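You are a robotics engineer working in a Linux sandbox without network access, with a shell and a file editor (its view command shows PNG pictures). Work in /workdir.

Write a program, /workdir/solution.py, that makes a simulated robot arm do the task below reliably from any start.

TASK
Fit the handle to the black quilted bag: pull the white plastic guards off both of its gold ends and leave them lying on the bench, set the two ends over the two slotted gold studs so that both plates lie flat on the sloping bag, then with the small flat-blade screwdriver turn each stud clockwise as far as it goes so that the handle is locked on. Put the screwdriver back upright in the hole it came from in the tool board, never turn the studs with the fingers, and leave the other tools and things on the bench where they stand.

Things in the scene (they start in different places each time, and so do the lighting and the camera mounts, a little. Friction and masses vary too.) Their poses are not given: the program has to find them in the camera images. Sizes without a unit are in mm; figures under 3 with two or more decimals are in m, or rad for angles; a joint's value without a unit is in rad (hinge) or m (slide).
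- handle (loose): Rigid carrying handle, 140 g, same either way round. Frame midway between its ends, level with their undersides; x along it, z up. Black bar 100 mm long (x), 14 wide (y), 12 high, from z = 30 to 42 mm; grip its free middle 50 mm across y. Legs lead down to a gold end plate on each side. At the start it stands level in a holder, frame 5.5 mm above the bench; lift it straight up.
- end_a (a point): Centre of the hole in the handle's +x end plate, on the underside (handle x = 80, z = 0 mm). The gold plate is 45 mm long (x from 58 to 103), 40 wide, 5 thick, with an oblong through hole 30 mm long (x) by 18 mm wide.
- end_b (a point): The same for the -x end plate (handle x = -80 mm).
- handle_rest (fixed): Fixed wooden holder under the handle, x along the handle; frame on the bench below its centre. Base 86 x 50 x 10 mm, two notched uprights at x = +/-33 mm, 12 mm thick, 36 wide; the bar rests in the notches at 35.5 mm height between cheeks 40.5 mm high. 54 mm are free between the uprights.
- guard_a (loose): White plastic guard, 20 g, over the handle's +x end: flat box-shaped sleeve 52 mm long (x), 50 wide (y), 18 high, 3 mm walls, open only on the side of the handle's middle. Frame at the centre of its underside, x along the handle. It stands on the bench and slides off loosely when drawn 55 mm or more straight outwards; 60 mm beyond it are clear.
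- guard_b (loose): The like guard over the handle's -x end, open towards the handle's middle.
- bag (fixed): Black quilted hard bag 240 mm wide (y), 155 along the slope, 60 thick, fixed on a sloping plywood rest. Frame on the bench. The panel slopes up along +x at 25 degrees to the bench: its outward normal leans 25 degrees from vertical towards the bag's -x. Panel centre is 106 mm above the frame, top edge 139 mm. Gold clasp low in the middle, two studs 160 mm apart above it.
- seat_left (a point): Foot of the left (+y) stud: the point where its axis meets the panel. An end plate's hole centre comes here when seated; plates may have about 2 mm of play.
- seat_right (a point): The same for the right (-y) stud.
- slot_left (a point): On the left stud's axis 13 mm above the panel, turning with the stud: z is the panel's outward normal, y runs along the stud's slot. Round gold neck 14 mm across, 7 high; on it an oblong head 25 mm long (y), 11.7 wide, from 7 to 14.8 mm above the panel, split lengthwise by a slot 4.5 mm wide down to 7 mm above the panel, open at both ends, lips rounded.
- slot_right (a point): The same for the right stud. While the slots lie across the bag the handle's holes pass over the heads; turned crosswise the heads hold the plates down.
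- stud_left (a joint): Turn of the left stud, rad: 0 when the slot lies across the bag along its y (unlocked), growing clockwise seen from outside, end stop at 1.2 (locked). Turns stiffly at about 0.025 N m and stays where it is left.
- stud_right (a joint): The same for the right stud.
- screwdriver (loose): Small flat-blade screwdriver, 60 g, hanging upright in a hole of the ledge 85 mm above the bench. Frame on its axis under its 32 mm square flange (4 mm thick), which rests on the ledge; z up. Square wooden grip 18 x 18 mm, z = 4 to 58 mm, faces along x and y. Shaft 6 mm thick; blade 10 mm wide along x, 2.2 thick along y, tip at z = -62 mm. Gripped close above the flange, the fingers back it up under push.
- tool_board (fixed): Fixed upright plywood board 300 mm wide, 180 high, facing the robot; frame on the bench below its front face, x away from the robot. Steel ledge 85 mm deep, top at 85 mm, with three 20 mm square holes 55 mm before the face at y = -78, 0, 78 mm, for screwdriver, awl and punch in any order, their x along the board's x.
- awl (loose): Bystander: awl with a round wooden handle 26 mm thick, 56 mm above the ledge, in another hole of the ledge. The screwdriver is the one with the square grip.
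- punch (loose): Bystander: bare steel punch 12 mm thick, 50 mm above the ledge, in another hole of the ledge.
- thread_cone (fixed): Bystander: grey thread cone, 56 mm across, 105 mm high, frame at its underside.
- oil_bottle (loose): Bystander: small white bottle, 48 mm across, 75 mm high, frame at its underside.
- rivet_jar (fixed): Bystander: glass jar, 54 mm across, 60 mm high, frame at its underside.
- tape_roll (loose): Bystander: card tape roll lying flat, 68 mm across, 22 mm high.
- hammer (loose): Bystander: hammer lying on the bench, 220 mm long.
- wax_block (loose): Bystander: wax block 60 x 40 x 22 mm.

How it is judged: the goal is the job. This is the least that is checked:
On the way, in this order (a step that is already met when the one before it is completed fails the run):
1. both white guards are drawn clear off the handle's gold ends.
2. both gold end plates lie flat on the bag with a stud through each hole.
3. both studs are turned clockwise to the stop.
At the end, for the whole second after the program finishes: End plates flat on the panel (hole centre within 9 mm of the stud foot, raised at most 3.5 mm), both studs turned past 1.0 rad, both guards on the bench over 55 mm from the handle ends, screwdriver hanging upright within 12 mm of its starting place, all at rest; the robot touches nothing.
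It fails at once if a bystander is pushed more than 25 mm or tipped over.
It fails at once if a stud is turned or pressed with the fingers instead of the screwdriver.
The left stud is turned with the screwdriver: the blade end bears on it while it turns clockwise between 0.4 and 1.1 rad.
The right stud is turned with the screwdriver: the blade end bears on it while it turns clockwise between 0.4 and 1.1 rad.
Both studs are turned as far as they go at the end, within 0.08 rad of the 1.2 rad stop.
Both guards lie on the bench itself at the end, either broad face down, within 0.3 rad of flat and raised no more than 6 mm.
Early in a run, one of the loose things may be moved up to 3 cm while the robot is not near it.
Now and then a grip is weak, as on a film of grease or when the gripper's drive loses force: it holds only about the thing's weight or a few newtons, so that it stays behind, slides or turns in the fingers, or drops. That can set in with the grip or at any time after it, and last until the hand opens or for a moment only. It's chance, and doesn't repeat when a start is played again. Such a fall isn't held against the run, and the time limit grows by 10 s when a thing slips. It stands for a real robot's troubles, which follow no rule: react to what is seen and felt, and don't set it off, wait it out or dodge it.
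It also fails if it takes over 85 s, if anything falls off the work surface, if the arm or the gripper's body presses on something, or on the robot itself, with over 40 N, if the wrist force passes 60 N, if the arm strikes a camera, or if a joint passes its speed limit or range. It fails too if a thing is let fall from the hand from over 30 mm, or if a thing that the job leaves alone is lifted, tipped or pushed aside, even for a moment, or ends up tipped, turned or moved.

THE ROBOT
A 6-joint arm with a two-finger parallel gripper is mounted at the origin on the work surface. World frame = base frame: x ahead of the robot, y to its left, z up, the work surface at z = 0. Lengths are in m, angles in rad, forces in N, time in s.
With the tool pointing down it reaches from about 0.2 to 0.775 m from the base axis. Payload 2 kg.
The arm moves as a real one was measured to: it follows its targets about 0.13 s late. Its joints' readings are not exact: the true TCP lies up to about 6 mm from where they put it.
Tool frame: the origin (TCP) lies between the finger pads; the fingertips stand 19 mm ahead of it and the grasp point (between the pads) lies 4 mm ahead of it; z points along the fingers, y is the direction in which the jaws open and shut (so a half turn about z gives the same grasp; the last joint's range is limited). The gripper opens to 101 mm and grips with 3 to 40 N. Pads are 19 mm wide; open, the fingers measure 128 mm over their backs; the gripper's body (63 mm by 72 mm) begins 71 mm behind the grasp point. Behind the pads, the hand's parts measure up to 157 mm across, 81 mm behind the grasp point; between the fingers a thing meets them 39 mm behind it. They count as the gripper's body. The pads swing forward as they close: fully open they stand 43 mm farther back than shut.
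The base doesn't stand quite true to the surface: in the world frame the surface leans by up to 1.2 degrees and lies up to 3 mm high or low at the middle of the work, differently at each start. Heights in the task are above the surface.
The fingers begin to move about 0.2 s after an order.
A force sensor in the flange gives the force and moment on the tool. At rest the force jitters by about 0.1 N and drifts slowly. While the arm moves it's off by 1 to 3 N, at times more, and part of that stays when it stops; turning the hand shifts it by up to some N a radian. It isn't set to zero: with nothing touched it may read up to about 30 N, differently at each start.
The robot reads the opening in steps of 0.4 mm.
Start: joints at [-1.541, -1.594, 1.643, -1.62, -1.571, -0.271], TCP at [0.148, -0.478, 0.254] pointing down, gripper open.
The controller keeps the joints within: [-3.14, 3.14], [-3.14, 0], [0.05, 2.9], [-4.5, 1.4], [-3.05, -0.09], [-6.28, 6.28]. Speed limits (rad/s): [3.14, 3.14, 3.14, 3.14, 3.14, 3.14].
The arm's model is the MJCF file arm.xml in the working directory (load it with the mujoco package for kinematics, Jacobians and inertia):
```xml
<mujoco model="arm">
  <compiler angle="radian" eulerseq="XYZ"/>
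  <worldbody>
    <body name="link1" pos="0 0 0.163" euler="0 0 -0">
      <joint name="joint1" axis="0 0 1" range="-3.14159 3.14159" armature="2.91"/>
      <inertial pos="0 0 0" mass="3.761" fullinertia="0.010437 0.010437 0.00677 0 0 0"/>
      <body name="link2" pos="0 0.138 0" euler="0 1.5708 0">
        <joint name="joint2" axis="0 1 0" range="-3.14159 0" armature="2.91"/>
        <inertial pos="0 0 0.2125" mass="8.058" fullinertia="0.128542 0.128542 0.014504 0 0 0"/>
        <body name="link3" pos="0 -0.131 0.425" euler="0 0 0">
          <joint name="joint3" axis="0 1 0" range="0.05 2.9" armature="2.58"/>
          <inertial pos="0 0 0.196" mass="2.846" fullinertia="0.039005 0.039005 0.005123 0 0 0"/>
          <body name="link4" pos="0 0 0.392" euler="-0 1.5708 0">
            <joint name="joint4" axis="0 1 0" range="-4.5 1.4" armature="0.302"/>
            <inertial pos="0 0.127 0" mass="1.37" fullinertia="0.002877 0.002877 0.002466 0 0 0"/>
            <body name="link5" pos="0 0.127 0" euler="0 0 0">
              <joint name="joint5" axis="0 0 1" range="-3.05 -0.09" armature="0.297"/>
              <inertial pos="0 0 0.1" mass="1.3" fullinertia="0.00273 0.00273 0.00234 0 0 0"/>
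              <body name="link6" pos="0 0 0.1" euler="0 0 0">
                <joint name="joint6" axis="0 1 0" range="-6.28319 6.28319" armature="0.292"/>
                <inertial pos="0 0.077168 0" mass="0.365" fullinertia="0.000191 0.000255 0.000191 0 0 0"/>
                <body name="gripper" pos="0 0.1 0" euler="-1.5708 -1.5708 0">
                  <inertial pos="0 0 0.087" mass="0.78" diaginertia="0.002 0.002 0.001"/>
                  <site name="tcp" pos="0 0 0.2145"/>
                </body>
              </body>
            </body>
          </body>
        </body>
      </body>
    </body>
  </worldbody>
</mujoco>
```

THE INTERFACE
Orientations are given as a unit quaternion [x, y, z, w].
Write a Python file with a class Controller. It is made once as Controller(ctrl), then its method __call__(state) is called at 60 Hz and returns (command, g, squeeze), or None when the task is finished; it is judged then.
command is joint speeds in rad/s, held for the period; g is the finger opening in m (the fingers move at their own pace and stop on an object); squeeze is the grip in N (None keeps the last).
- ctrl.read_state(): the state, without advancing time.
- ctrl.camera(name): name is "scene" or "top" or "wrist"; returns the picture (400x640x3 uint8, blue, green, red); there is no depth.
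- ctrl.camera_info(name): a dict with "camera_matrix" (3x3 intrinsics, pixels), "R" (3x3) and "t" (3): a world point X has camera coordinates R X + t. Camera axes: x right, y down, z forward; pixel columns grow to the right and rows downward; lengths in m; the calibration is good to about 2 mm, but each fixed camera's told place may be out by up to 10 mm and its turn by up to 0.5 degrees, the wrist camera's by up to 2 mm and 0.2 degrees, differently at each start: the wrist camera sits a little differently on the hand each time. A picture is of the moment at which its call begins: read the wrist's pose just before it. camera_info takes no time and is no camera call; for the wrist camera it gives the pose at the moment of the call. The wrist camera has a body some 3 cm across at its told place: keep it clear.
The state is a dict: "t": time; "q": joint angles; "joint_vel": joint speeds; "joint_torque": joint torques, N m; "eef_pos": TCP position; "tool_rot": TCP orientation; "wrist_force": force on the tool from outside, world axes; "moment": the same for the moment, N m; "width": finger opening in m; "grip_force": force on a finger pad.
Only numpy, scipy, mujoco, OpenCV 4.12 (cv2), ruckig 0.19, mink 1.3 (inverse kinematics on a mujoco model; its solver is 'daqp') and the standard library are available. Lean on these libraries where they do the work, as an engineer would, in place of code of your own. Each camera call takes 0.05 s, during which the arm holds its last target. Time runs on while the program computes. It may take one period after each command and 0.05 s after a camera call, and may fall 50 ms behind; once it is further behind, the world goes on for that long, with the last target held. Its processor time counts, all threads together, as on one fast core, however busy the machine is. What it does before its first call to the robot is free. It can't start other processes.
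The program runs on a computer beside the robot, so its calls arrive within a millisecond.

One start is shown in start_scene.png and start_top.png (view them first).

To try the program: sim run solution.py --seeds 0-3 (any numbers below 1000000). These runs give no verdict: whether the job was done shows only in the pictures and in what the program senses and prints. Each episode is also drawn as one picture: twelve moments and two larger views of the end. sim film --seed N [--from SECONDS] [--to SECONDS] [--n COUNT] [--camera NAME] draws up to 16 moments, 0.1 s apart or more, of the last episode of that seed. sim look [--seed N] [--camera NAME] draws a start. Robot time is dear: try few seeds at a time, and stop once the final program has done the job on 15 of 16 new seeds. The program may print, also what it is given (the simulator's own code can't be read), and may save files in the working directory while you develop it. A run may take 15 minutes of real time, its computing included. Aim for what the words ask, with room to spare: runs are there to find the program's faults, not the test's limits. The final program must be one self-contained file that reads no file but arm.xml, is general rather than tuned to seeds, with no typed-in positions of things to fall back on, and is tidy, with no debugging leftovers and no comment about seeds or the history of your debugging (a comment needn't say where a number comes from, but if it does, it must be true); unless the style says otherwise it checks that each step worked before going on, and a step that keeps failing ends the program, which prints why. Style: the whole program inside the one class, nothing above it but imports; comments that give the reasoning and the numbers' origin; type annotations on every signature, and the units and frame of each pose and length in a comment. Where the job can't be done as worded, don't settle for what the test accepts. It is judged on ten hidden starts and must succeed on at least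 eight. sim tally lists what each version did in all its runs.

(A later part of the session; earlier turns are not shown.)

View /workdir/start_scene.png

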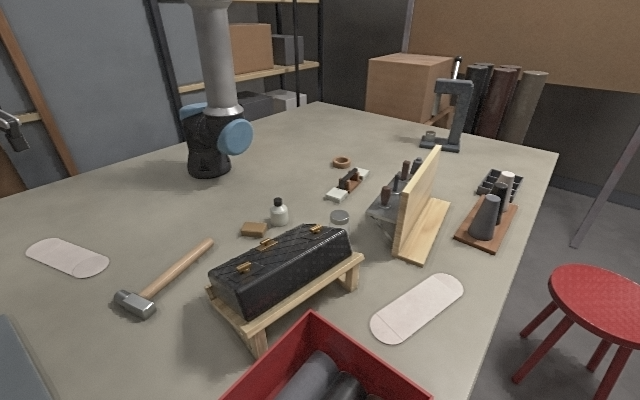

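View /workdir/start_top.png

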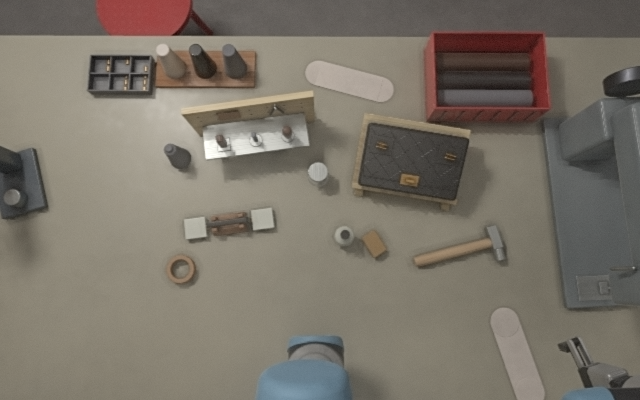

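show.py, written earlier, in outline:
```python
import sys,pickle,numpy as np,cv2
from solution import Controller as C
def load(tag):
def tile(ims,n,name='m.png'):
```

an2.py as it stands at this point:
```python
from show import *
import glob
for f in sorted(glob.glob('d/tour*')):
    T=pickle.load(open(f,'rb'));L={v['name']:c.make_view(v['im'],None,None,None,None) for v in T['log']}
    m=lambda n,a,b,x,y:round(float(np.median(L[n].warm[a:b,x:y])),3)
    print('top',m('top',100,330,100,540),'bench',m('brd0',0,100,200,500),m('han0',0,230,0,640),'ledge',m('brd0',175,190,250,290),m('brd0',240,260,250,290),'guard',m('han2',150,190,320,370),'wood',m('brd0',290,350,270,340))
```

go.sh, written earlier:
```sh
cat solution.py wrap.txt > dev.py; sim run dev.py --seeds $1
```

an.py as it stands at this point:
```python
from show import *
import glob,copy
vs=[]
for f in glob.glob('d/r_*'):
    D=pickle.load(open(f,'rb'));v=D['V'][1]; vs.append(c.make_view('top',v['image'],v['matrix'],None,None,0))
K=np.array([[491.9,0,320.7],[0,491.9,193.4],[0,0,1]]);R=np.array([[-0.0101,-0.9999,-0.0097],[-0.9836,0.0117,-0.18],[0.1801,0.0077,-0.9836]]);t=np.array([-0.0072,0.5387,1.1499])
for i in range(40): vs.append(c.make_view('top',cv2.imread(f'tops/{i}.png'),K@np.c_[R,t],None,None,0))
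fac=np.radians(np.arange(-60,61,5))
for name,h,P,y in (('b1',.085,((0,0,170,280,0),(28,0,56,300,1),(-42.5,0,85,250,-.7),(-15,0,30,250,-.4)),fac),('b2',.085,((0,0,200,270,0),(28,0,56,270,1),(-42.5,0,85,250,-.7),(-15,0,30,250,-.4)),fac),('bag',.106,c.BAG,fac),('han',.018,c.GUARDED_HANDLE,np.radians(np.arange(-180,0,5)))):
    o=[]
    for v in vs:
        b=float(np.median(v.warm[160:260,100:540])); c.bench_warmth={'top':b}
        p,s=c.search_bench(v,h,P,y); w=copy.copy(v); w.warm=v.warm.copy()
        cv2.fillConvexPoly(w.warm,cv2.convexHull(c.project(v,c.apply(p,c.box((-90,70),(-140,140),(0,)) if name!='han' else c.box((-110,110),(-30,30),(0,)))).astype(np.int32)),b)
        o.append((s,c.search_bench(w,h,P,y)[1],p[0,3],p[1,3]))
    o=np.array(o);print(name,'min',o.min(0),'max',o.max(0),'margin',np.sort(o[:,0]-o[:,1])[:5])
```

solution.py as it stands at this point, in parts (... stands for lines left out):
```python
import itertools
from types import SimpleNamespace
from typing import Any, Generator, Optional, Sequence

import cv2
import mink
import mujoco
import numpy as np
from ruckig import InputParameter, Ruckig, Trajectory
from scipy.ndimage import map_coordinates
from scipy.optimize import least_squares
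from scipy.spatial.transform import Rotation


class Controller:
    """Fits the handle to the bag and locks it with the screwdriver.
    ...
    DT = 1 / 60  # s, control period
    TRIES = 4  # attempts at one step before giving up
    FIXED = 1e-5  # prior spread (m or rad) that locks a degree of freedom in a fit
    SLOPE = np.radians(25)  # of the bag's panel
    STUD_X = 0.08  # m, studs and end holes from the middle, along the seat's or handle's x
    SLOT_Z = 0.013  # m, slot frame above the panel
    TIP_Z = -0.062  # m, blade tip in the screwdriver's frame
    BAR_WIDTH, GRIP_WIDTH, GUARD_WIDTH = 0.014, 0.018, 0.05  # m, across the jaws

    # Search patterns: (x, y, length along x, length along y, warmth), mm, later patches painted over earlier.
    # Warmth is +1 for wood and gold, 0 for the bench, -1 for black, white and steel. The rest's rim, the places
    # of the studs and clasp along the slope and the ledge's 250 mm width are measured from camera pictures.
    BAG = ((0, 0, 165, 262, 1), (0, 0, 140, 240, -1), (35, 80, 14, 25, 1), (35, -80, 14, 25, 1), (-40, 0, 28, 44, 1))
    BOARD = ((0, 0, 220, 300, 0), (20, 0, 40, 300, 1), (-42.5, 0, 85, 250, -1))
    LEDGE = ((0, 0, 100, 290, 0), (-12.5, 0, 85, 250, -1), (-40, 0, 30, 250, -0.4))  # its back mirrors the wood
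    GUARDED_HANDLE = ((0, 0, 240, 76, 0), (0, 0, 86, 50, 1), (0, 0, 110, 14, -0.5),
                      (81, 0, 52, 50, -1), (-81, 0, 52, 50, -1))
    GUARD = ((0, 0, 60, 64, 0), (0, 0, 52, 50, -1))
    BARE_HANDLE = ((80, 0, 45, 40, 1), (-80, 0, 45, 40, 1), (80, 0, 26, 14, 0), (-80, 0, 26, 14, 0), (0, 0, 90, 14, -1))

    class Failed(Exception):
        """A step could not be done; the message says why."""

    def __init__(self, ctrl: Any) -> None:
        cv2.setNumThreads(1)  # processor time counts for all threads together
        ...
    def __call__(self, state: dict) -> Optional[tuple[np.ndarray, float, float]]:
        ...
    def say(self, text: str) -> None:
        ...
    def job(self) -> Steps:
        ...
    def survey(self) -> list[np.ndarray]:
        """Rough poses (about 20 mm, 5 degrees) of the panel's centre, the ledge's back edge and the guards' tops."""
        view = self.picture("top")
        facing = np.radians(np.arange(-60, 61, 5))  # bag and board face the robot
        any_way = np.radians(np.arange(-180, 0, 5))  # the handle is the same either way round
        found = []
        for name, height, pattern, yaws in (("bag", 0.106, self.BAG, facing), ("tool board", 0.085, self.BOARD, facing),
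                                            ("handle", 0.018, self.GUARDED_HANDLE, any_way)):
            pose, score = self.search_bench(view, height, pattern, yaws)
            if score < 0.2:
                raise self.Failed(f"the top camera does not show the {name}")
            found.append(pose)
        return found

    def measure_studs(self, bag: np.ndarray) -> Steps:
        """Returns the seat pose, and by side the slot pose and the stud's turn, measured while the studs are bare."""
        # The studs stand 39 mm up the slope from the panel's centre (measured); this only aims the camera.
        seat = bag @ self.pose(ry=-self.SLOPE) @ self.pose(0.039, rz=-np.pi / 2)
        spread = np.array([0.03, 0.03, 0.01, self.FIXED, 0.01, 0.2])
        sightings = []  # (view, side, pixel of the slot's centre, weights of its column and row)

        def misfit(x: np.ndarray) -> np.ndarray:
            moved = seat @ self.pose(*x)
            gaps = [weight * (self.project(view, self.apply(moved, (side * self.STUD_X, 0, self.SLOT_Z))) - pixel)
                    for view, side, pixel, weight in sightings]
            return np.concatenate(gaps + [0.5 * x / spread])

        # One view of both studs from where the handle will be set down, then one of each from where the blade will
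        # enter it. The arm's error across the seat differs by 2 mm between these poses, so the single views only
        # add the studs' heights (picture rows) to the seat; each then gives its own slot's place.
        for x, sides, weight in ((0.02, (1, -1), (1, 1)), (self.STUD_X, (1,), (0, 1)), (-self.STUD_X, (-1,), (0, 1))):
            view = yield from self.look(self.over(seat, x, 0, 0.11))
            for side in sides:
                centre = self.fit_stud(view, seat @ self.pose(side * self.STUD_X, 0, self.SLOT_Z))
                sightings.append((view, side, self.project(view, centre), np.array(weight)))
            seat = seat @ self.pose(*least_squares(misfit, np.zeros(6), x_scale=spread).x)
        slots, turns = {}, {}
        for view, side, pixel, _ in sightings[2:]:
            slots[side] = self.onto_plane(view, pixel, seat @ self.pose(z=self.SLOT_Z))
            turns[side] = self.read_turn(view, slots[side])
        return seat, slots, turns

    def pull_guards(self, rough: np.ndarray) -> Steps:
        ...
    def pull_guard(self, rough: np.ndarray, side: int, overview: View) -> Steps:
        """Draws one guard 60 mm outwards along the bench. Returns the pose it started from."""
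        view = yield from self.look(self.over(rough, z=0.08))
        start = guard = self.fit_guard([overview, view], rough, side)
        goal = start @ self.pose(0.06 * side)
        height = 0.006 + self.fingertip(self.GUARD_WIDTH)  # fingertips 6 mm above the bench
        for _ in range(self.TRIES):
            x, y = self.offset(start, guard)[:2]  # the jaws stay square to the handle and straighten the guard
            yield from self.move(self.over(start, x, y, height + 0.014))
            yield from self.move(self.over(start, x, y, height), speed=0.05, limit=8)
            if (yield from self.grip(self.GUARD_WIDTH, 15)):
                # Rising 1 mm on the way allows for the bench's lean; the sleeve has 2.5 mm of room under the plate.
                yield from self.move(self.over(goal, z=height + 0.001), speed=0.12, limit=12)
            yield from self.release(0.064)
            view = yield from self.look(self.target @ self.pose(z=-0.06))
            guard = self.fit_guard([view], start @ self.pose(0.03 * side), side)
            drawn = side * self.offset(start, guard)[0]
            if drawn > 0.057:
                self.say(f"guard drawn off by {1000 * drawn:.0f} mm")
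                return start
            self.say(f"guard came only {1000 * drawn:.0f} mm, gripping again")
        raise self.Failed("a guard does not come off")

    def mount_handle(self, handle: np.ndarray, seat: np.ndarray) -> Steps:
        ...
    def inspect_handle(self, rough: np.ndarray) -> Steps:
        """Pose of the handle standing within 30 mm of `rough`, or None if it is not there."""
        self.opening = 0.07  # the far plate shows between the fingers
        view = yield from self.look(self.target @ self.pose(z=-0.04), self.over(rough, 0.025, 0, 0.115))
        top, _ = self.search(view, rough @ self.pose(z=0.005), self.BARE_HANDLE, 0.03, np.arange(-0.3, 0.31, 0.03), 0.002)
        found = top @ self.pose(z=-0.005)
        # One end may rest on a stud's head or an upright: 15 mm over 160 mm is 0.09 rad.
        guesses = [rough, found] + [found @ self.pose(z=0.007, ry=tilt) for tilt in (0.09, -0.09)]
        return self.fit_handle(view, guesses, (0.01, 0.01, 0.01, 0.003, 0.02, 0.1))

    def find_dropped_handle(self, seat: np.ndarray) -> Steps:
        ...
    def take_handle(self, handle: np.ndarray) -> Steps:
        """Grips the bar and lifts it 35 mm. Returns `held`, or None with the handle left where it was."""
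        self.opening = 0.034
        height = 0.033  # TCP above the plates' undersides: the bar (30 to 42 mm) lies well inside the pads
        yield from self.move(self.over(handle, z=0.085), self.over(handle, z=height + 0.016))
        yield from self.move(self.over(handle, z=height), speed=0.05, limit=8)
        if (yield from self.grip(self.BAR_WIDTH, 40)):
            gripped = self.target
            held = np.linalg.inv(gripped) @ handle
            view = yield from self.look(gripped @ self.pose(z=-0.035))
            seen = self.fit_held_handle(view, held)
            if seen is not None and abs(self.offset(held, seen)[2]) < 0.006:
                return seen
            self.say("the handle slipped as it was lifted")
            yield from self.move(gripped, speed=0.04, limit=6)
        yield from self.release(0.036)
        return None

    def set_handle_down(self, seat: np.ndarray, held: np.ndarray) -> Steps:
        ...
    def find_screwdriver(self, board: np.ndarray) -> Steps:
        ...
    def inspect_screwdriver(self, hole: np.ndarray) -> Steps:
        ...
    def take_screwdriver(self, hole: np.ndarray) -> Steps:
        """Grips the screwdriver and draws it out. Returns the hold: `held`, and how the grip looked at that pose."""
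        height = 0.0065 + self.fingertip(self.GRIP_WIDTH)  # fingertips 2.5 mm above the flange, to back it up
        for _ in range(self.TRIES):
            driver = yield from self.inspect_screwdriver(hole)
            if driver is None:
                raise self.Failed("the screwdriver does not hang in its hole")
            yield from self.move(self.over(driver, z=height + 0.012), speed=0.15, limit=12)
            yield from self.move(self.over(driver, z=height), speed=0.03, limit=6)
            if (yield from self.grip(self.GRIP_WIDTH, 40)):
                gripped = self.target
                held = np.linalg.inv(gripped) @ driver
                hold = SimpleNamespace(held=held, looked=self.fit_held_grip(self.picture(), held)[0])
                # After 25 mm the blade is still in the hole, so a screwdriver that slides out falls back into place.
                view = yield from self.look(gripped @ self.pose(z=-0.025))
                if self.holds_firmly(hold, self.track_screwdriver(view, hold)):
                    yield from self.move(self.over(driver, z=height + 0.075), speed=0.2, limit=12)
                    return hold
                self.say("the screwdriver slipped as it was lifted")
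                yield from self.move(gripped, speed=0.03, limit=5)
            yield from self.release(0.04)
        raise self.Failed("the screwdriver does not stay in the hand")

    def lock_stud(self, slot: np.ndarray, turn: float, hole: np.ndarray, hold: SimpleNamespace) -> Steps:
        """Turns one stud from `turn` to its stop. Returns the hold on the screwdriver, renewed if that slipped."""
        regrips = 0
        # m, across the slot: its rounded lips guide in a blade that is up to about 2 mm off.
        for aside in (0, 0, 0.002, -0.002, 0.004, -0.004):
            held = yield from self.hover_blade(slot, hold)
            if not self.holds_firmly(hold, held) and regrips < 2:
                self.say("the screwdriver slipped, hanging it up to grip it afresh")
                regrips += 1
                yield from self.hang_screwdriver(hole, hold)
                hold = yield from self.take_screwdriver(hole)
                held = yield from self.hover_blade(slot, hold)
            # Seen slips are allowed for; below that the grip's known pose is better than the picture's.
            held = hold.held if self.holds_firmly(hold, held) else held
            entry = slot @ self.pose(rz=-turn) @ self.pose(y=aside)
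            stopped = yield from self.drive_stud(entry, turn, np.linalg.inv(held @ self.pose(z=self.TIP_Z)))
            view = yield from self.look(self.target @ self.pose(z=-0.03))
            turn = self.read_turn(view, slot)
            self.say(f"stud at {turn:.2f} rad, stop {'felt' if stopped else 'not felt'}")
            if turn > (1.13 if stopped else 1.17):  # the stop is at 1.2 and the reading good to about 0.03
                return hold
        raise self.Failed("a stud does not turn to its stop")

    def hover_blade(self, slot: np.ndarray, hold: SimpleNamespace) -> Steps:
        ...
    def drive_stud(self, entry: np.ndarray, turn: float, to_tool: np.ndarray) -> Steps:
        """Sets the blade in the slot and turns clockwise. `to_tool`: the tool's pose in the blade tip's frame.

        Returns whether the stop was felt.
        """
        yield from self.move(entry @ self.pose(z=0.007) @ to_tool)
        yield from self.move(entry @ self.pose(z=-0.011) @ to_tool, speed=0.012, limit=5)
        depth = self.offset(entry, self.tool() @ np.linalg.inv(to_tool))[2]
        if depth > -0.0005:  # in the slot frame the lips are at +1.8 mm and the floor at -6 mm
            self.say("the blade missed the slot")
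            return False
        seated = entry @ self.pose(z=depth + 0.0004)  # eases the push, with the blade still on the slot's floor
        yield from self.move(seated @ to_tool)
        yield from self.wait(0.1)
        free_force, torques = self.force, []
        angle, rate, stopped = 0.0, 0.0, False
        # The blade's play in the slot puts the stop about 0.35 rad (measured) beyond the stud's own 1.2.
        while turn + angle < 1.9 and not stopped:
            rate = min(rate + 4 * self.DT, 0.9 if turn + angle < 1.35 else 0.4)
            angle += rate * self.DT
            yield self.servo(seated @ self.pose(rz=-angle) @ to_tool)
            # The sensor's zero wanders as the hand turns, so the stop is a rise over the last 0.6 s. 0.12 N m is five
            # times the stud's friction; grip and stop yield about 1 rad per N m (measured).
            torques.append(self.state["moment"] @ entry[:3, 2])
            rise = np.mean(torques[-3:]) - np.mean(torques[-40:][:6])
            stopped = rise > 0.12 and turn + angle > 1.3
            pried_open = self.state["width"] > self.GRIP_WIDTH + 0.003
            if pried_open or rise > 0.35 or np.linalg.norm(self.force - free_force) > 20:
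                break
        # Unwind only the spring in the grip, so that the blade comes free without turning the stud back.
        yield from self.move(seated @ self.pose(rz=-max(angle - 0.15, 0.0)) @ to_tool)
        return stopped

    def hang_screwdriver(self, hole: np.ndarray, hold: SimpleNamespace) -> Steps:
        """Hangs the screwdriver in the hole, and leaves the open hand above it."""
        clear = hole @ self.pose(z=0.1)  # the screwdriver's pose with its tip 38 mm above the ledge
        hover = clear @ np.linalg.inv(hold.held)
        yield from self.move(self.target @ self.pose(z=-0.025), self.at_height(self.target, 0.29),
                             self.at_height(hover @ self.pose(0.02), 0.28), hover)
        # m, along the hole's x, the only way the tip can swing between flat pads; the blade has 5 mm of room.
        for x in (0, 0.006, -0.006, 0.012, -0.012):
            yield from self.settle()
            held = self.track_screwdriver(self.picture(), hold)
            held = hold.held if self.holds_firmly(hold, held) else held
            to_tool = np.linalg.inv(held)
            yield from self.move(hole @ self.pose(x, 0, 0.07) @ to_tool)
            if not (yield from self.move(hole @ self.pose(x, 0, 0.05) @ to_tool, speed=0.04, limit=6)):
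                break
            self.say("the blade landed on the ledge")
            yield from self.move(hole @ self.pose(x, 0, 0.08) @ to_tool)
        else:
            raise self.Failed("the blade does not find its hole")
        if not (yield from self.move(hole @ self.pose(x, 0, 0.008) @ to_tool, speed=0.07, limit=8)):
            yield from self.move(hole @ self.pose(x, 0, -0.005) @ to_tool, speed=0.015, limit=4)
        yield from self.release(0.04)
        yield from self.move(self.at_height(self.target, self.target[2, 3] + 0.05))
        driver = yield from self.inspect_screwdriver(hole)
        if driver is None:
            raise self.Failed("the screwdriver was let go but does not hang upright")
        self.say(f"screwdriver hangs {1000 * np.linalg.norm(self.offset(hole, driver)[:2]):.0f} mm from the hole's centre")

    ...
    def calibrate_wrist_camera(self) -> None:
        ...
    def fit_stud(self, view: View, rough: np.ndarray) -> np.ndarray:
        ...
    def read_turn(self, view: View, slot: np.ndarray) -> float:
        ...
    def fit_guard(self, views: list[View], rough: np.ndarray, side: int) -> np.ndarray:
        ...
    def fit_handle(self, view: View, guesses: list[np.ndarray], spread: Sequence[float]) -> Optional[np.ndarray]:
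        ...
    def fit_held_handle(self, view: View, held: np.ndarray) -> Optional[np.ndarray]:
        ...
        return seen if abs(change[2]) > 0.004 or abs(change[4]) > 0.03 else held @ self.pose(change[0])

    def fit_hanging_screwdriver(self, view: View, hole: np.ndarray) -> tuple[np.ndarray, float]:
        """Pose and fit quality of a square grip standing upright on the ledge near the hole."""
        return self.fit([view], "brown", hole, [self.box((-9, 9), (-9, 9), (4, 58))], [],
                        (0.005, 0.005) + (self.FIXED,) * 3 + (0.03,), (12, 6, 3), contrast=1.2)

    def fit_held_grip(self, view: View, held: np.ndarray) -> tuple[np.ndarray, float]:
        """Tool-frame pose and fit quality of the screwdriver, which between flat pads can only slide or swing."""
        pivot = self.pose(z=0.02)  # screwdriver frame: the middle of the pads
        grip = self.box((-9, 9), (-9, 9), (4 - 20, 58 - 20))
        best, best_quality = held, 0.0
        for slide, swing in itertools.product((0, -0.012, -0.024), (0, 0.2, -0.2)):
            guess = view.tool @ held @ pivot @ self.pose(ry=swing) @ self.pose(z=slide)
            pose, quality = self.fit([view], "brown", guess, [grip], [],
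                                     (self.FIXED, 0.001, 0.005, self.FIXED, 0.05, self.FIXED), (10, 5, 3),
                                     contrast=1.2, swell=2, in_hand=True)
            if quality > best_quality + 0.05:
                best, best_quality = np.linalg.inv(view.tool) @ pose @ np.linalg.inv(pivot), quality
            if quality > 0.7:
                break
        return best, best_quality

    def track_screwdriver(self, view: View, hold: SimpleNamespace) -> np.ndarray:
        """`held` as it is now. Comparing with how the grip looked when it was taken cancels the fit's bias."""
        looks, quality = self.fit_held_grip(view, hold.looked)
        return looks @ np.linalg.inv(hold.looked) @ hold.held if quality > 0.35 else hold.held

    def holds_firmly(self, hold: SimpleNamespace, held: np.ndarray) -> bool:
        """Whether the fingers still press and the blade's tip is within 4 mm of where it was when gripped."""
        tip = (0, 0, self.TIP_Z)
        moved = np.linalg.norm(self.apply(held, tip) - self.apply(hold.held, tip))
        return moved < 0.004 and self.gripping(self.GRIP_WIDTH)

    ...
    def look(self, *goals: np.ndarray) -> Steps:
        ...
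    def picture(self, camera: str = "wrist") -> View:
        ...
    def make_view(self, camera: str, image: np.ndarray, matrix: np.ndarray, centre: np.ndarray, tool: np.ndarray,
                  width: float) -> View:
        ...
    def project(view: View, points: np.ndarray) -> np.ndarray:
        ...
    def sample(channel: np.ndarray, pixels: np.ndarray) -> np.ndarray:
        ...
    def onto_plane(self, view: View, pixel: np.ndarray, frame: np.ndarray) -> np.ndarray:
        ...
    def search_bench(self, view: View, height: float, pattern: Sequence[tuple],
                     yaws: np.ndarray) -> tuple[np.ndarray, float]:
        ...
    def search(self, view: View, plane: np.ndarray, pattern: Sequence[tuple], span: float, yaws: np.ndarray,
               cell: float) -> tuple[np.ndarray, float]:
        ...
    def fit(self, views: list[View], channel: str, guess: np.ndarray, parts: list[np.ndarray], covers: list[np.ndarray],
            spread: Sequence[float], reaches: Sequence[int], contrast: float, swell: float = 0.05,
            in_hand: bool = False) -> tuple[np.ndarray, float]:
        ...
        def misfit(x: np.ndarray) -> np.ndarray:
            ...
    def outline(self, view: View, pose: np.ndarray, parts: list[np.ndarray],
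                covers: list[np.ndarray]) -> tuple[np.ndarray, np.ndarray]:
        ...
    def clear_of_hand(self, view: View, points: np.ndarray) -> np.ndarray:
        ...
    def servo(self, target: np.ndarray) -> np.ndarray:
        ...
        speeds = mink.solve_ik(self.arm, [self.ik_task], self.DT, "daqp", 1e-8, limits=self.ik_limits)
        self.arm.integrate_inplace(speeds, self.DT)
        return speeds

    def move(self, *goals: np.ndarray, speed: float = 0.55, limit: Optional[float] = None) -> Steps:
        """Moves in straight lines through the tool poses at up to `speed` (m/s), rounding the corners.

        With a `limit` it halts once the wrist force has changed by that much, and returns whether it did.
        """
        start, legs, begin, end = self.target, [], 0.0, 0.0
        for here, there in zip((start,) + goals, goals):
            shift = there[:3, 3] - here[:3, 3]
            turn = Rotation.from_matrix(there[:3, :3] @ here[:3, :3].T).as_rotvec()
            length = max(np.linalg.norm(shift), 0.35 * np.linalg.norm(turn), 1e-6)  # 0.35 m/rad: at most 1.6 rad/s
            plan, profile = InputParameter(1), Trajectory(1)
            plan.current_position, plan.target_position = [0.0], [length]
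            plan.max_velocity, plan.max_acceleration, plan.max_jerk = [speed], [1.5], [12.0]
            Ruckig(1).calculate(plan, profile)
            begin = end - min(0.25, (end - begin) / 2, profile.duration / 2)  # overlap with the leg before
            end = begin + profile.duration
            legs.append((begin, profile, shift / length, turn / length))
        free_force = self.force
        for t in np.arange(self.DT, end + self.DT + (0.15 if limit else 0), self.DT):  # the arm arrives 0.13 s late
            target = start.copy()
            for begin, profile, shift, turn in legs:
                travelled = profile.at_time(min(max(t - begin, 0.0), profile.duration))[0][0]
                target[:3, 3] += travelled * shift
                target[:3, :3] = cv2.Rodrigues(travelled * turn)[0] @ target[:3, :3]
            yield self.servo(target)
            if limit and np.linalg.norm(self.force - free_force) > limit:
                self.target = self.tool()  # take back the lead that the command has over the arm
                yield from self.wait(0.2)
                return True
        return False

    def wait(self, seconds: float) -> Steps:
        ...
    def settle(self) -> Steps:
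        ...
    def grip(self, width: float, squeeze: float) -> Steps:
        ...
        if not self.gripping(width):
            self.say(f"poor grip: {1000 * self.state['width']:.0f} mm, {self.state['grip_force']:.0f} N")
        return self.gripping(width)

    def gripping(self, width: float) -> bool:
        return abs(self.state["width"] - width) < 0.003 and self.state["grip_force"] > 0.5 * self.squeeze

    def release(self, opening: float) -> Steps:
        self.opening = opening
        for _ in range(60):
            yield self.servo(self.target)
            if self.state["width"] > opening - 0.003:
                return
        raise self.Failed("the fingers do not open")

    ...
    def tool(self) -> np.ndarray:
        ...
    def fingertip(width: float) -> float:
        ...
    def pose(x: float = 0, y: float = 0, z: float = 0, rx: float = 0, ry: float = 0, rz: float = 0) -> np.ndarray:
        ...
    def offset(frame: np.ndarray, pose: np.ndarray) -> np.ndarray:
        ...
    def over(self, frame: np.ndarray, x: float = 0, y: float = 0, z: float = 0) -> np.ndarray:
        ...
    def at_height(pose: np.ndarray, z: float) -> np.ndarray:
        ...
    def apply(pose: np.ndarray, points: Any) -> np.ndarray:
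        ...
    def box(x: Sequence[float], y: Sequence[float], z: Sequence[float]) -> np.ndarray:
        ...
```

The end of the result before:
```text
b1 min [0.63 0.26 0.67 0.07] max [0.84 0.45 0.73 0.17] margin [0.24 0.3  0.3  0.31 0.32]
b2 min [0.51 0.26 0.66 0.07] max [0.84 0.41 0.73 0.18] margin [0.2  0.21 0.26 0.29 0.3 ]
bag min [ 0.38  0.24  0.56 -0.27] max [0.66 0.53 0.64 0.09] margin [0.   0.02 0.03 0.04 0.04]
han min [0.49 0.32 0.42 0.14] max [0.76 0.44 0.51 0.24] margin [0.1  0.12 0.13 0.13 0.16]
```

```bash
cd /workdir; python - <<'E'
s=open('an.py').read()
a=s.index("for name,h,P,y in");b=s.index("    o=[]")
s=s[:a]+'''A=np.radians(np.arange(-180,0,5))
for name,h,P,y in (('bag1',.106,((0,0,165,262,.8),(0,0,140,240,-.65),(35,80,24,28,1),(35,-80,24,28,1),(-40,0,32,48,1)),fac),
 ('bag2',.106,((0,0,172,272,.7),(0,0,144,244,-.65),(40,80,24,28,1),(40,-80,24,28,1),(-42,0,32,48,1)),fac),
 ('bag3',.106,((0,0,180,280,.6),(0,0,144,244,-.65),(45,82,24,28,1),(45,-82,24,28,1),(-42,0,32,48,1)),fac),
 ('han',.018,((0,0,240,76,0),(0,0,90,54,1),(0,0,110,10,0),(81,0,52,50,-.7),(-81,0,52,50,-.7)),A)):
'''+s[b:]
s=s.replace("c.box((-90,70),(-140,140),(0,))","c.box((-80,80),(-140,140),(0,))")
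open('an.py','w').write(s)
E
python an.py
```

```text
bag1 min [ 0.49  0.21  0.56 -0.27] max [ 0.75  0.46  0.64 -0.18] margin [0.16 0.18 0.18 0.18 0.19]
bag2 min [ 0.38  0.2   0.56 -0.27] max [ 0.64  0.44  0.64 -0.18] margin [0.09 0.11 0.11 0.12 0.14]
bag3 min [ 0.28  0.17  0.56 -0.27] max [ 0.57  0.38  0.64 -0.18] margin [0.03 0.04 0.05 0.08 0.09]
han min [0.78 0.35 0.42 0.14] max [0.94 0.53 0.51 0.24] margin [0.32 0.34 0.34 0.34 0.34]
```

```bash
cd /workdir; python - <<'E'
s=open('an.py').read()
a=s.index("for name,h,P,y in");b=s.index("    o=[]")
s=s[:a]+'''for name,h,P,y in (('bag1',.106,((0,0,160,262,.8),(0,0,140,240,-.65),(28,80,24,28,1),(28,-80,24,28,1),(-46,0,32,48,1)),fac),
 ('bag2',.106,((0,0,160,262,.8),(0,0,140,240,-.65),(30,82,24,28,1),(30,-82,24,28,1),(-50,0,32,48,1)),fac),
 ('bag3',.106,((0,0,165,262,.8),(0,0,140,240,-.65),(28,80,24,28,1),(28,-80,24,28,1),(-46,0,32,48,1)),fac)):
'''+s[b:]
open('an.py','w').write(s)
E
python an.py
cat > an2.py <<'E'
from show import *
for tag in ('14344','08640'):
  D=load(tag)
  S=D['S']
  for iv in [i for i,v in enumerate(D['V']) if 30<v['t']<46 ][::2]:
    t0=D['V'][iv]['t']; Ss=[s for s in S if t0+2.2<=s[0]['t']<=t0+5.6]; R=D['V'][iv]['tool']; o=[]
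    for s in Ss[::9]:
        c.state=s[0];T=c.tool();o.append('%.2f:%.2f'%(c.offset(R,T)[5],-(s[0]['moment']-Ss[0][0]['moment'])@R[:3,2]))
    print(tag,iv,*o)
E
python an2.py
```

```text
bag1 min [ 0.53  0.19  0.56 -0.27] max [ 0.8   0.47  0.64 -0.18] margin [0.23 0.23 0.27 0.28 0.28]
bag2 min [ 0.49  0.2   0.56 -0.27] max [ 0.75  0.46  0.64 -0.18] margin [0.19 0.19 0.22 0.24 0.25]
bag3 min [ 0.57  0.21  0.56 -0.27] max [ 0.82  0.48  0.64 -0.18] margin [0.25 0.25 0.25 0.27 0.27]
14344 19 0.03:0.00 0.13:0.01 0.26:0.07 0.39:0.12 0.53:0.13 0.66:0.14 0.80:0.07 0.93:0.03 1.07:-0.02 1.20:-0.08 1.33:-0.19 1.41:-0.25 1.47:-0.31 1.53:-0.32 1.59:-0.31 1.65:-0.29 1.71:-0.30 1.77:-0.29 1.83:-0.29 1.88:-0.29 1.88:-0.33 1.81:-0.36 1.76:-0.32
14344 21 0.02:0.00 0.12:0.02 0.25:0.06 0.38:0.13 0.51:0.14 0.65:0.12 0.78:0.10 0.92:0.06 1.05:-0.01 1.19:-0.10 1.32:-0.18 1.40:-0.24 1.46:-0.29 1.52:-0.31 1.58:-0.32 1.64:-0.27 1.70:-0.27 1.76:-0.25 1.82:-0.27 1.88:-0.31 1.88:-0.35 1.82:-0.34 1.77:-0.32
08640 16 0.01:0.00 0.01:0.01 0.01:0.01 0.01:0.01 0.01:0.02 0.01:0.00 0.01:0.01 0.01:-0.01 0.01:-0.00 0.01:-0.00 0.01:-0.00 0.01:0.00 0.01:-0.00 0.01:0.01 0.01:-0.01 0.01:-0.01 0.01:-0.01 0.01:-0.01 0.00:0.02 -0.06:-0.04 -0.21:0.01 -0.42:0.02
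08640 18 -0.02:0.00 -0.02:0.00 -0.02:-0.01 -0.02:-0.02 -0.02:-0.02 -0.02:-0.02 -0.02:-0.01 -0.02:-0.01 -0.02:-0.02 -0.02:-0.00 -0.02:-0.01 -0.02:0.00 -0.03:-0.02 -0.12:-0.01 -0.28:0.01 -0.49:0.00 -0.71:-0.02 -0.93:-0.03 -1.10:-0.12 -1.19:-0.15 -1.22:-0.08 -1.22:-0.05
08640 20 -0.93:0.00 -1.10:-0.08 -1.18:-0.08 -1.20:-0.02 -1.21:-0.00 -1.21:0.01 -1.21:-0.01 -1.17:0.02 -1.11:0.02 -1.09:0.01 -1.09:0.02 -1.09:0.03 -1.09:0.03 -1.09:0.03 -1.09:0.03 -1.09:0.02 -1.09:0.01 -1.09:0.09 -1.09:0.03 -1.09:0.02 -1.09:0.02 -1.07:0.02
08640 22 -1.58:0.00 -1.58:0.01 -1.58:0.03 -1.58:-0.00 -1.58:0.02 -1.58:0.02 -1.58:0.03 -1.58:0.03 -1.58:0.02 -1.58:0.04 -1.58:0.01 -1.58:0.04 -1.58:0.03 -1.58:0.02 -1.58:0.03 -1.58:0.02 -1.56:0.02 -1.47:0.03 -1.35:0.04 -1.21:0.03 -1.08:0.03 -0.94:0.05 -0.81:0.03
```

```bash
cd /workdir; cat > an.py <<'E'
from show import *
import glob
held=np.linalg.inv(c.over(np.eye(4),0,0,.0065+c.fingertip(.018)))
ims=[]
for tag,ids in (('89096',(16,17,18,21,24)),('21781',(16,17,18,21,24)),('69766',(16,17,18,21,24)),('14344',(17,18,19,21,23)),('22293',(17,18,19,21,23)),('57591',(17,18,19,21,23)),('08640',(19,20,21,23,25))):
    D=load(tag);V=D['views']; im=np.full((250,900,3),255,np.uint8)
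    for k,i in enumerate(ids):
        v=V[i]; u=c.project(v,c.apply(v.tool@held,np.array([[.009,0,.004],[-.009,0,.058]]))); col=int(u[:,0].mean())
        p=v.brown[150:375,col-10:col+11].mean(1)
        cv2.polylines(im,[np.c_[np.arange(225)*4,200-p*5].astype(np.int32)],False,[(0,0,0),(0,0,255),(0,160,0),(255,0,0),(200,0,200)][k])
    for r in u[:,1]: cv2.line(im,(int((r-150)*4),0),(int((r-150)*4),250),(150,)*3)
    cv2.line(im,(0,200),(900,200),(150,)*3); ims.append(im)
tile(ims,2)
E
python an.py
```

View /workdir/m.png

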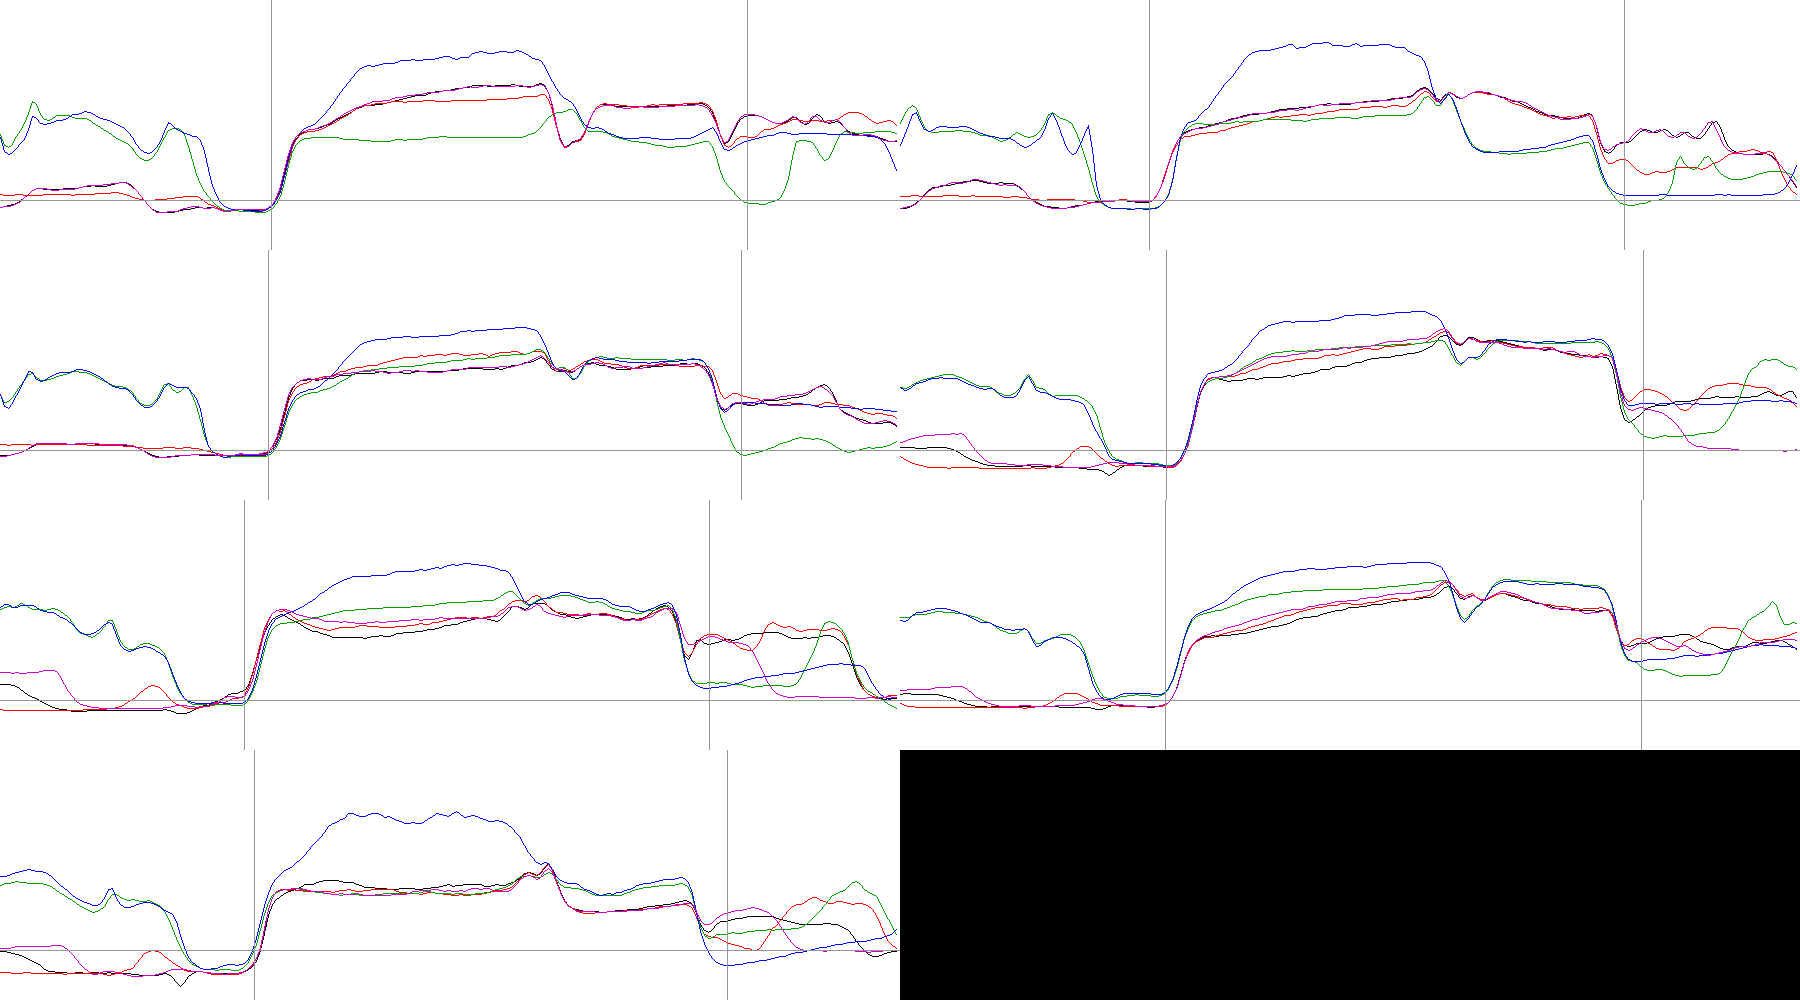

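```bash
cd /workdir; cat > ed.py <<'E'
class Ed:
    def __init__(s): s.s=open('solution.py').read()
    def rep(s,a,b,n=1):
        assert s.s.count(a)==n,(a,s.s.count(a)); s.s=s.s.replace(a,b)
    def cut(s,a,b,new):
        i=s.s.index(a);j=s.s.index(b,i); s.s=s.s[:i]+new+s.s[j:]
    def save(s): open('solution.py','w').write(s.s)
E
python - <<'E'
from ed import Ed
e=Ed();rep=e.rep
e.cut("    # Warmth is +1","    BARE_HANDLE",'''    # Warmth is +1 for wood and gold, 0 for the bench, -0.4 to -1 for black, white and steel. These levels, the rest's
    # rim, the places of the studs and clasp along the slope and the ledge's 250 mm width are from camera pictures.
    BAG = ((0, 0, 165, 262, 0.8), (0, 0, 140, 240, -0.65), (28, 80, 24, 28, 1), (28, -80, 24, 28, 1), (-46, 0, 32, 48, 1))
    BOARD = ((0, 0, 170, 280, 0), (28, 0, 56, 300, 1), (-42.5, 0, 85, 250, -0.7), (-15, 0, 30, 250, -0.4))
    LEDGE = ((0, 0, 100, 290, 0), (-12.5, 0, 85, 250, -1), (-40, 0, 30, 250, -0.4))  # its back mirrors the wood
    GUARDED_HANDLE = ((0, 0, 240, 76, 0), (0, 0, 90, 54, 1), (0, 0, 110, 10, 0), (81, 0, 52, 50, -0.7), (-81, 0, 52, 50, -0.7))
    GUARD = ((0, 0, 60, 64, 0), (0, 0, 52, 50, -1))
''')
rep("if score < 0.2:","if score < 0.35:")
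rep("self.pose(0.039, rz","self.pose(0.033, rz"); rep("stand 39 mm","stand about 33 mm")
e.cut("    def fit_held_grip","    def holds_firmly",'''    def fit_held_grip(self, view: View, held: np.ndarray) -> np.ndarray:
        """`held` as the two ends of the screwdriver's wooden grip show it.

        Between flat pads it can only slide along itself or swing about the pads' middle, so two picture rows fix it:
        where the wood begins above the flange, and where it ends at the top.
        """
        ends = np.array([(0.009, 0.007), (-0.0065, 0.057)])  # m, screwdriver x and z at which they show (measured)
        pivot = 0.02  # m, screwdriver z of the pads' middle
        slide, swing = (grid.reshape(-1, 1) for grid in np.meshgrid(np.arange(-0.036, 0.006, 0.00025),
                                                                    np.arange(-0.16, 0.161, 0.004)))
        x, z = ends[:, 0], ends[:, 1] - pivot + slide
        points = np.stack([x * np.cos(swing) + z * np.sin(swing), np.zeros_like(z),
                           z * np.cos(swing) - x * np.sin(swing) + pivot], axis=-1)
        pixels = self.project(view, self.apply(view.tool @ held, points))
        column = round(pixels[..., 0].mean())
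        rise = gaussian_filter1d(view.brown[:, column - 10:column + 11].mean(axis=1), 1.5, order=1)
        at_base, at_top = np.interp(pixels[..., 1], np.arange(len(rise)), rise).T
        best = np.argmax(2 * at_base - at_top - 3 * abs(swing[:, 0]))  # the base is the clearer edge; swings are rare
        return held @ self.pose(z=pivot, ry=swing[best, 0]) @ self.pose(z=slide[best, 0] - pivot)

    def track_screwdriver(self, view: View, hold: SimpleNamespace) -> np.ndarray:
        """`held` as it is now. Comparing with how the grip looked when it was taken cancels the fit's bias."""
        return self.fit_held_grip(view, hold.looked) @ np.linalg.inv(hold.looked) @ hold.held

''')
rep("self.fit_held_grip(self.picture(), held)[0])","self.fit_held_grip(self.picture(), held))")
rep("import map_coordinates","import gaussian_filter1d, map_coordinates")
e.cut("            stopped = yield from self.drive_stud","                return hold",'''            yield from self.drive_stud(entry, turn, np.linalg.inv(held @ self.pose(z=self.TIP_Z)))
            view = yield from self.look(self.target @ self.pose(z=-0.03))
            turn = self.read_turn(view, slot)
            self.say(f"stud seen at {turn:.2f} rad")
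            if turn > 1.15:  # the stop is at 1.2 and the reading good to about 0.03
''')
rep('''tip's frame.

        Returns whether the stop was felt.
        """''','''tip's frame."""''')
rep('''missed the slot")
            return False''','''missed the slot")
            return''')
e.cut("        yield from self.wait(0.1)\n        free_force, torques","    def hang_screwdriver",'''        # The blade's play in the slot puts the stop at about 1.53 rad of the hand, and grip and stop then yield about
        # 1 rad per N m (both measured). So 1.7 rad leans on the stop with six times the stud's friction. That is
        # surer than feeling for it: the moment's zero can wander by 0.7 N m per rad as the hand turns.
        free_force, angle, rate = self.force, 0.0, 0.0
        while turn + angle < 1.7:
            rate = min(rate + 4 * self.DT, 0.9 if turn + angle < 1.45 else 0.5)
            angle += rate * self.DT
            yield self.servo(seated @ self.pose(rz=-angle) @ to_tool)
            if self.state["width"] > self.GRIP_WIDTH + 0.003 or np.linalg.norm(self.force - free_force) > 20:
                self.say("the screwdriver twists in the fingers or jams")
                break
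        yield from self.wait(0.1)
        # Unwind only the spring in the grip, so that the blade comes free without turning the stud back.
        yield from self.move(seated @ self.pose(rz=-max(angle - 0.17, 0.0)) @ to_tool)

''')
rep("abs(self.offset(held, seen)[2]) < 0.006:","abs(self.offset(held, seen)[2]) < 0.006 and self.gripping(self.BAR_WIDTH):")
rep("            yield from self.move(gripped, speed=0.04, limit=6)\n","            yield from self.put_back(gripped)\n")
rep("                yield from self.move(gripped, speed=0.03, limit=5)\n","                yield from self.put_back(gripped)\n")
rep('''    def release(self''','''    def put_back(self, gripped: np.ndarray) -> Steps:
        """Lowers whatever is still between the fingers towards the tool pose it was gripped at, until it rests."""
        if self.state["width"] > 0.005:
            yield from self.move(gripped, speed=0.018, limit=5)

    def release(self''')
rep("speed=0.05, limit=8","speed=0.035, limit=8",2)
rep("0.05) @ to_tool, speed=0.04, limit=6","0.054) @ to_tool, speed=0.025, limit=6")
rep("hole @ self.pose(x, 0, 0.008) @ to_tool, speed=0.07","hole @ self.pose(x, 0, 0.009) @ to_tool, speed=0.06")
rep('''        With a `limit` it halts once the wrist force has changed by that much, and returns whether it did.
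''','''        With a `limit` it halts once the wrist force has changed by that much, and returns whether it did. A hard
        contact still peaks at about 1 N per mm/s (measured), so speeds are kept low where contact is likely.
''')
e.save()
w=open('wrap.txt').read()
w=w.replace(",round(float(s.F[-1]['q']),2)","")
w=w.replace("        r=super().__call__(st)\n","""        r=super().__call__(st)
        if s.S and s.opening==0 and s.S[-1][0]['grip_force']>.5*s.squeeze>=st['grip_force']: print('   ** force loss at',round(st['t'],2),st['eef_pos'],st['width'])
""")
open('wrap.txt','w').write(w)
E
cat > an.py <<'E'
from show import *
held=np.linalg.inv(c.over(np.eye(4),0,0,.0065+c.fingertip(.018)))
for tag,ids in (('89096',(16,17,18,21,24)),('21781',(16,17,18,21,24)),('69766',(16,17,18,21,24)),('14344',(17,18,19,21,23)),('22293',(17,18,19,21,23)),('57591',(17,18,19,21,23)),('08640',(19,20,21,23,25))):
    D=load(tag);V=D['views']
    l=c.fit_held_grip(V[ids[0]],held); h=c.View(held=held,looked=l)
    print(c.offset(held,l)*1e3,*[((c.apply(c.track_screwdriver(V[i],h),(0,0,-.062))-c.apply(held,(0,0,-.062)))*1e3)[::2] for i in ids])
E
python an.py && sh go.sh 100,103,106-111
```

```text
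[ 0. -0.  0.  0.  0.  0.] [ 0. -0.] [ 0. -0.] [ 0.   -0.25] [ 0.33 -0.25] [ 0. -0.]
[-0.37 -0.    1.25 -0.   20.    0.  ] [ 0. -0.] [0.66 0.25] [-1.93 -1.52] [-2.26 -1.53] [ 0. -0.]
[-0.08  0.    0.5  -0.    4.   -0.  ] [ 0. -0.] [ 0.33 -0.25] [ 0.33 -0.25] [ 0. -0.] [0.33 0.25]
[-0.84 -0.    2.52  0.   48.    0.  ] [ 0. -0.] [ 0. -0.] [ 0. -0.] [-0.32 -0.25] [ 0.01 -0.25]
[-0.08 -0.    0.   -0.    4.   -0.  ] [ 0. -0.] [ 0. -0.] [-0.65 -0.75] [-0.32 -0.75] [-0.65 -0.75]
[ 0.08  0.    0.5  -0.   -4.    0.  ] [-0. -0.] [-0. -0.] [ 0.33 -0.  ] [ 0.33 -0.  ] [-0.   -0.25]
[ 0.16 -0.   -0.25 -0.   -8.    0.  ] [-0. -0.] [ 0.65 -0.  ] [1.66 0.73] [1.66 0.73] [-0. -0.]
seed 100: ran (52.89 s, 0.07 s of it while the program computed)
  peaks (forces smoothed over 0.04 s; joint_speed as a share of its limit): {'wrist_N': 10.76, 'joint_speed': 0.75}
  printed:
      9.6 s  guard drawn off by 60 mm
     14.3 s  guard drawn off by 60 mm
     23.8 s  handle seated, its ends 3.0 and 0.4 mm up
     37.1 s  stud seen at 1.20 rad
     44.5 s  stud seen at 1.20 rad
     51.5 s  screwdriver hangs 0 mm from the hole's centre
     51.5 s  done: handle locked on, screwdriver back in its hole
    tag 27103 da0:0.93 wa2:0.75 wa2:0.86 wa3:0.77 wa4:0.75 wh6:1.00 wh7:1.00 wh8:0.70 wh9:1.00 go10:0.96 go11:1.00 go12:1.00 go13:1.00 st14:0.93 br14:0.00 br14:0.66 br14:0.30 br15:0.80 br16:0.79 br24:0.84
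    [(18, [0.0, 0.0, -0.0]), (19, [0.0, 0.0, -0.0]), (21, [1.7, 0.0, 0.5]), (23, [1.0, 0.0, -0.0])]
seed 103: ran (27.75 s)
  peaks (forces smoothed over 0.04 s; joint_speed as a share of its limit): {'wrist_N': 12.99, 'joint_speed': 0.75}
  printed:
      9.7 s  guard drawn off by 60 mm
     14.5 s  guard drawn off by 60 mm
     24.5 s  handle seated, its ends -2.0 and -3.7 mm up
     26.4 s  giving up: the wrist camera does not show the ledge
    tag 00358 da0:0.89 wa2:0.74 wa2:0.51 wa3:0.74 wa4:0.72 wh6:1.00 wh7:1.00 wh8:0.71 wh9:1.00 go10:0.93 go11:1.00 go12:1.00 go13:1.00 st14:0.36
    []
seed 106: ran (52.81 s, 0.06 s of it while the program computed)
  peaks (forces smoothed over 0.04 s; joint_speed as a share of its limit): {'wrist_N': 10.74, 'joint_speed': 0.73}
  printed:
      9.6 s  guard drawn off by 60 mm
     14.4 s  guard drawn off by 61 mm
     23.9 s  handle seated, its ends -2.6 and 2.3 mm up
     37.4 s  stud seen at 1.20 rad
     44.6 s  stud seen at 1.20 rad
     51.4 s  screwdriver hangs 3 mm from the hole's centre
     51.4 s  done: handle locked on, screwdriver back in its hole
    tag 28927 da0:0.92 wa2:0.79 wa2:0.75 wa3:0.76 wa4:0.85 wh6:0.98 wh7:0.93 wh8:0.56 wh9:1.00 go10:0.98 go11:0.98 go12:1.00 go13:0.99 st14:0.96 br14:0.00 br14:0.23 br14:0.93 br15:0.69 br16:0.71 br24:0.73
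    [(18, [-0.0, 0.0, -0.0]), (19, [-1.9, 0.0, -0.5]), (21, [-1.9, 0.0, -0.5]), (23, [-0.0, 0.0, -0.0])]
seed 107: ran (53.83 s, 0.07 s of it while the program computed)
  peaks (forces smoothed over 0.04 s; joint_speed as a share of its limit): {'wrist_N': 12.86, 'joint_speed': 0.77}
  printed:
      9.6 s  guard drawn off by 60 mm
     14.3 s  guard drawn off by 60 mm
     23.8 s  handle seated, its ends 2.7 and 0.6 mm up
     38.2 s  stud seen at 1.20 rad
     45.6 s  stud seen at 1.20 rad
     52.4 s  screwdriver hangs 0 mm from the hole's centre
     52.4 s  done: handle locked on, screwdriver back in its hole
    tag 18919 da0:0.79 wa2:0.76 wa2:0.83 wa3:0.81 wa4:0.70 wh6:0.99 wh7:1.00 wh8:0.71 wh9:1.00 go10:0.92 go11:1.00 go12:0.98 go13:1.00 st14:0.97 br14:0.00 br14:0.81 br14:0.73 br15:0.17 br16:0.93 br17:0.92 br25:0.92
    [(19, [-2.3, 0.0, -1.0]), (20, [-2.3, 0.0, -1.0]), (22, [-2.3, 0.0, -1.0]), (24, [-3.2, 0.0, -1.6])]
seed 108: ran (29.95 s)
  peaks (forces smoothed over 0.04 s; joint_speed as a share of its limit): {'wrist_N': 13.31, 'joint_speed': 0.75}
  printed:
      9.7 s  guard drawn off by 60 mm
     14.4 s  guard drawn off by 60 mm
     24.3 s  handle seated, its ends -1.7 and -2.2 mm up
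     28.6 s  giving up: no tool on the ledge has a square grip
    tag 06338 da0:0.92 wa2:0.86 wa2:0.83 wa3:0.74 wa4:0.75 wh6:1.00 wh7:1.00 wh8:0.72 wh9:1.00 go10:0.95 go11:1.00 go12:1.00 go13:0.99 st14:1.00 br14:0.00 br14:0.49 br14:0.26 br15:0.50 br16:0.13 br17:0.00
    []
seed 109: ran (52.93 s)
  peaks (forces smoothed over 0.04 s; joint_speed as a share of its limit): {'wrist_N': 11.98, 'joint_speed': 0.78}
  printed:
      9.5 s  guard drawn off by 60 mm
     14.3 s  guard drawn off by 60 mm
     23.8 s  handle seated, its ends 1.3 and 0.1 mm up
     37.2 s  stud seen at 1.22 rad
     44.7 s  stud seen at 1.20 rad
     51.6 s  screwdriver hangs 0 mm from the hole's centre
     51.6 s  done: handle locked on, screwdriver back in its hole
    tag 70348 da0:0.89 wa2:0.95 wa2:0.81 wa3:0.78 wa4:0.78 wh6:1.00 wh7:0.99 wh8:0.69 wh9:1.00 go10:0.94 go11:1.00 go12:1.00 go13:1.00 st14:0.99 br14:0.78 br14:0.00 br14:0.26 br15:0.79 br16:0.82 br24:0.84
    [(18, [0.0, 0.0, -0.2]), (19, [0.3, 0.0, -0.3]), (21, [-0.3, 0.0, -0.3]), (23, [0.3, 0.0, -0.3])]
seed 110: ran (53.84 s, 0.06 s of it while the program computed)
  peaks (forces smoothed over 0.04 s; joint_speed as a share of its limit): {'wrist_N': 12.28, 'joint_speed': 0.78}
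  printed:
      9.7 s  guard drawn off by 60 mm
     14.5 s  guard drawn off by 60 mm
     24.4 s  handle seated, its ends -0.8 and -1.9 mm up
     37.9 s  stud seen at 1.20 rad
     45.6 s  stud seen at 1.20 rad
     52.4 s  screwdriver hangs 1 mm from the hole's centre
     52.4 s  done: handle locked on, screwdriver back in its hole
    tag 98763 da0:0.89 wa2:0.72 wa2:0.68 wa3:0.72 wa4:0.70 wh6:1.00 wh7:1.00 wh8:0.67 wh9:0.99 go10:0.93 go11:1.00 go12:1.00 go13:1.00 st14:1.00 br14:0.39 br14:0.63 br14:0.00 br15:0.60 br16:0.64 br24:0.65
    [(18, [0.0, 0.0, -0.0]), (19, [-1.0, 0.0, -0.8]), (21, [-0.7, 0.0, -0.3]), (23, [0.3, 0.0, -0.3])]
seed 111: ran (53.43 s, 0.05 s of it while the program computed)
  peaks (forces smoothed over 0.04 s; joint_speed as a share of its limit): {'wrist_N': 12.7, 'joint_speed': 0.79}
  printed:
      9.4 s  guard drawn off by 60 mm
     14.2 s  guard drawn off by 60 mm
     23.8 s  handle seated, its ends 2.4 and 0.2 mm up
     37.5 s  stud seen at 1.20 rad
     45.0 s  stud seen at 1.20 rad
     52.0 s  screwdriver hangs 0 mm from the hole's centre
     52.0 s  done: handle locked on, screwdriver back in its hole
    tag 40519 da0:0.81 wa2:0.91 wa2:0.83 wa3:0.85 wa4:0.77 wh6:0.98 wh7:0.99 wh8:0.70 wh9:0.99 go10:0.93 go11:1.00 go12:1.00 go13:1.00 st14:0.97 br14:0.96 br14:0.00 br14:0.22 br15:0.84 br16:0.88 br24:0.86
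    [(18, [0.0, 0.0, -0.0]), (19, [1.0, -0.0, 0.5]), (21, [0.0, 0.0, -0.0]), (23, [0.0, 0.0, -0.0])]
seed 100 drawn, picture: /workdir/pics/film_22_100.png
seed 103 drawn, picture: /workdir/pics/film_22_103.png
seed 106 drawn, picture: /workdir/pics/film_22_106.png
seed 107 drawn, picture: /workdir/pics/film_22_107.png
seed 108 drawn, picture: /workdir/pics/film_22_108.png
seed 109 drawn, picture: /workdir/pics/film_22_109.png
seed 110 drawn, picture: /workdir/pics/film_22_110.png
seed 111 drawn, picture: /workdir/pics/film_22_111.png
8 run
```

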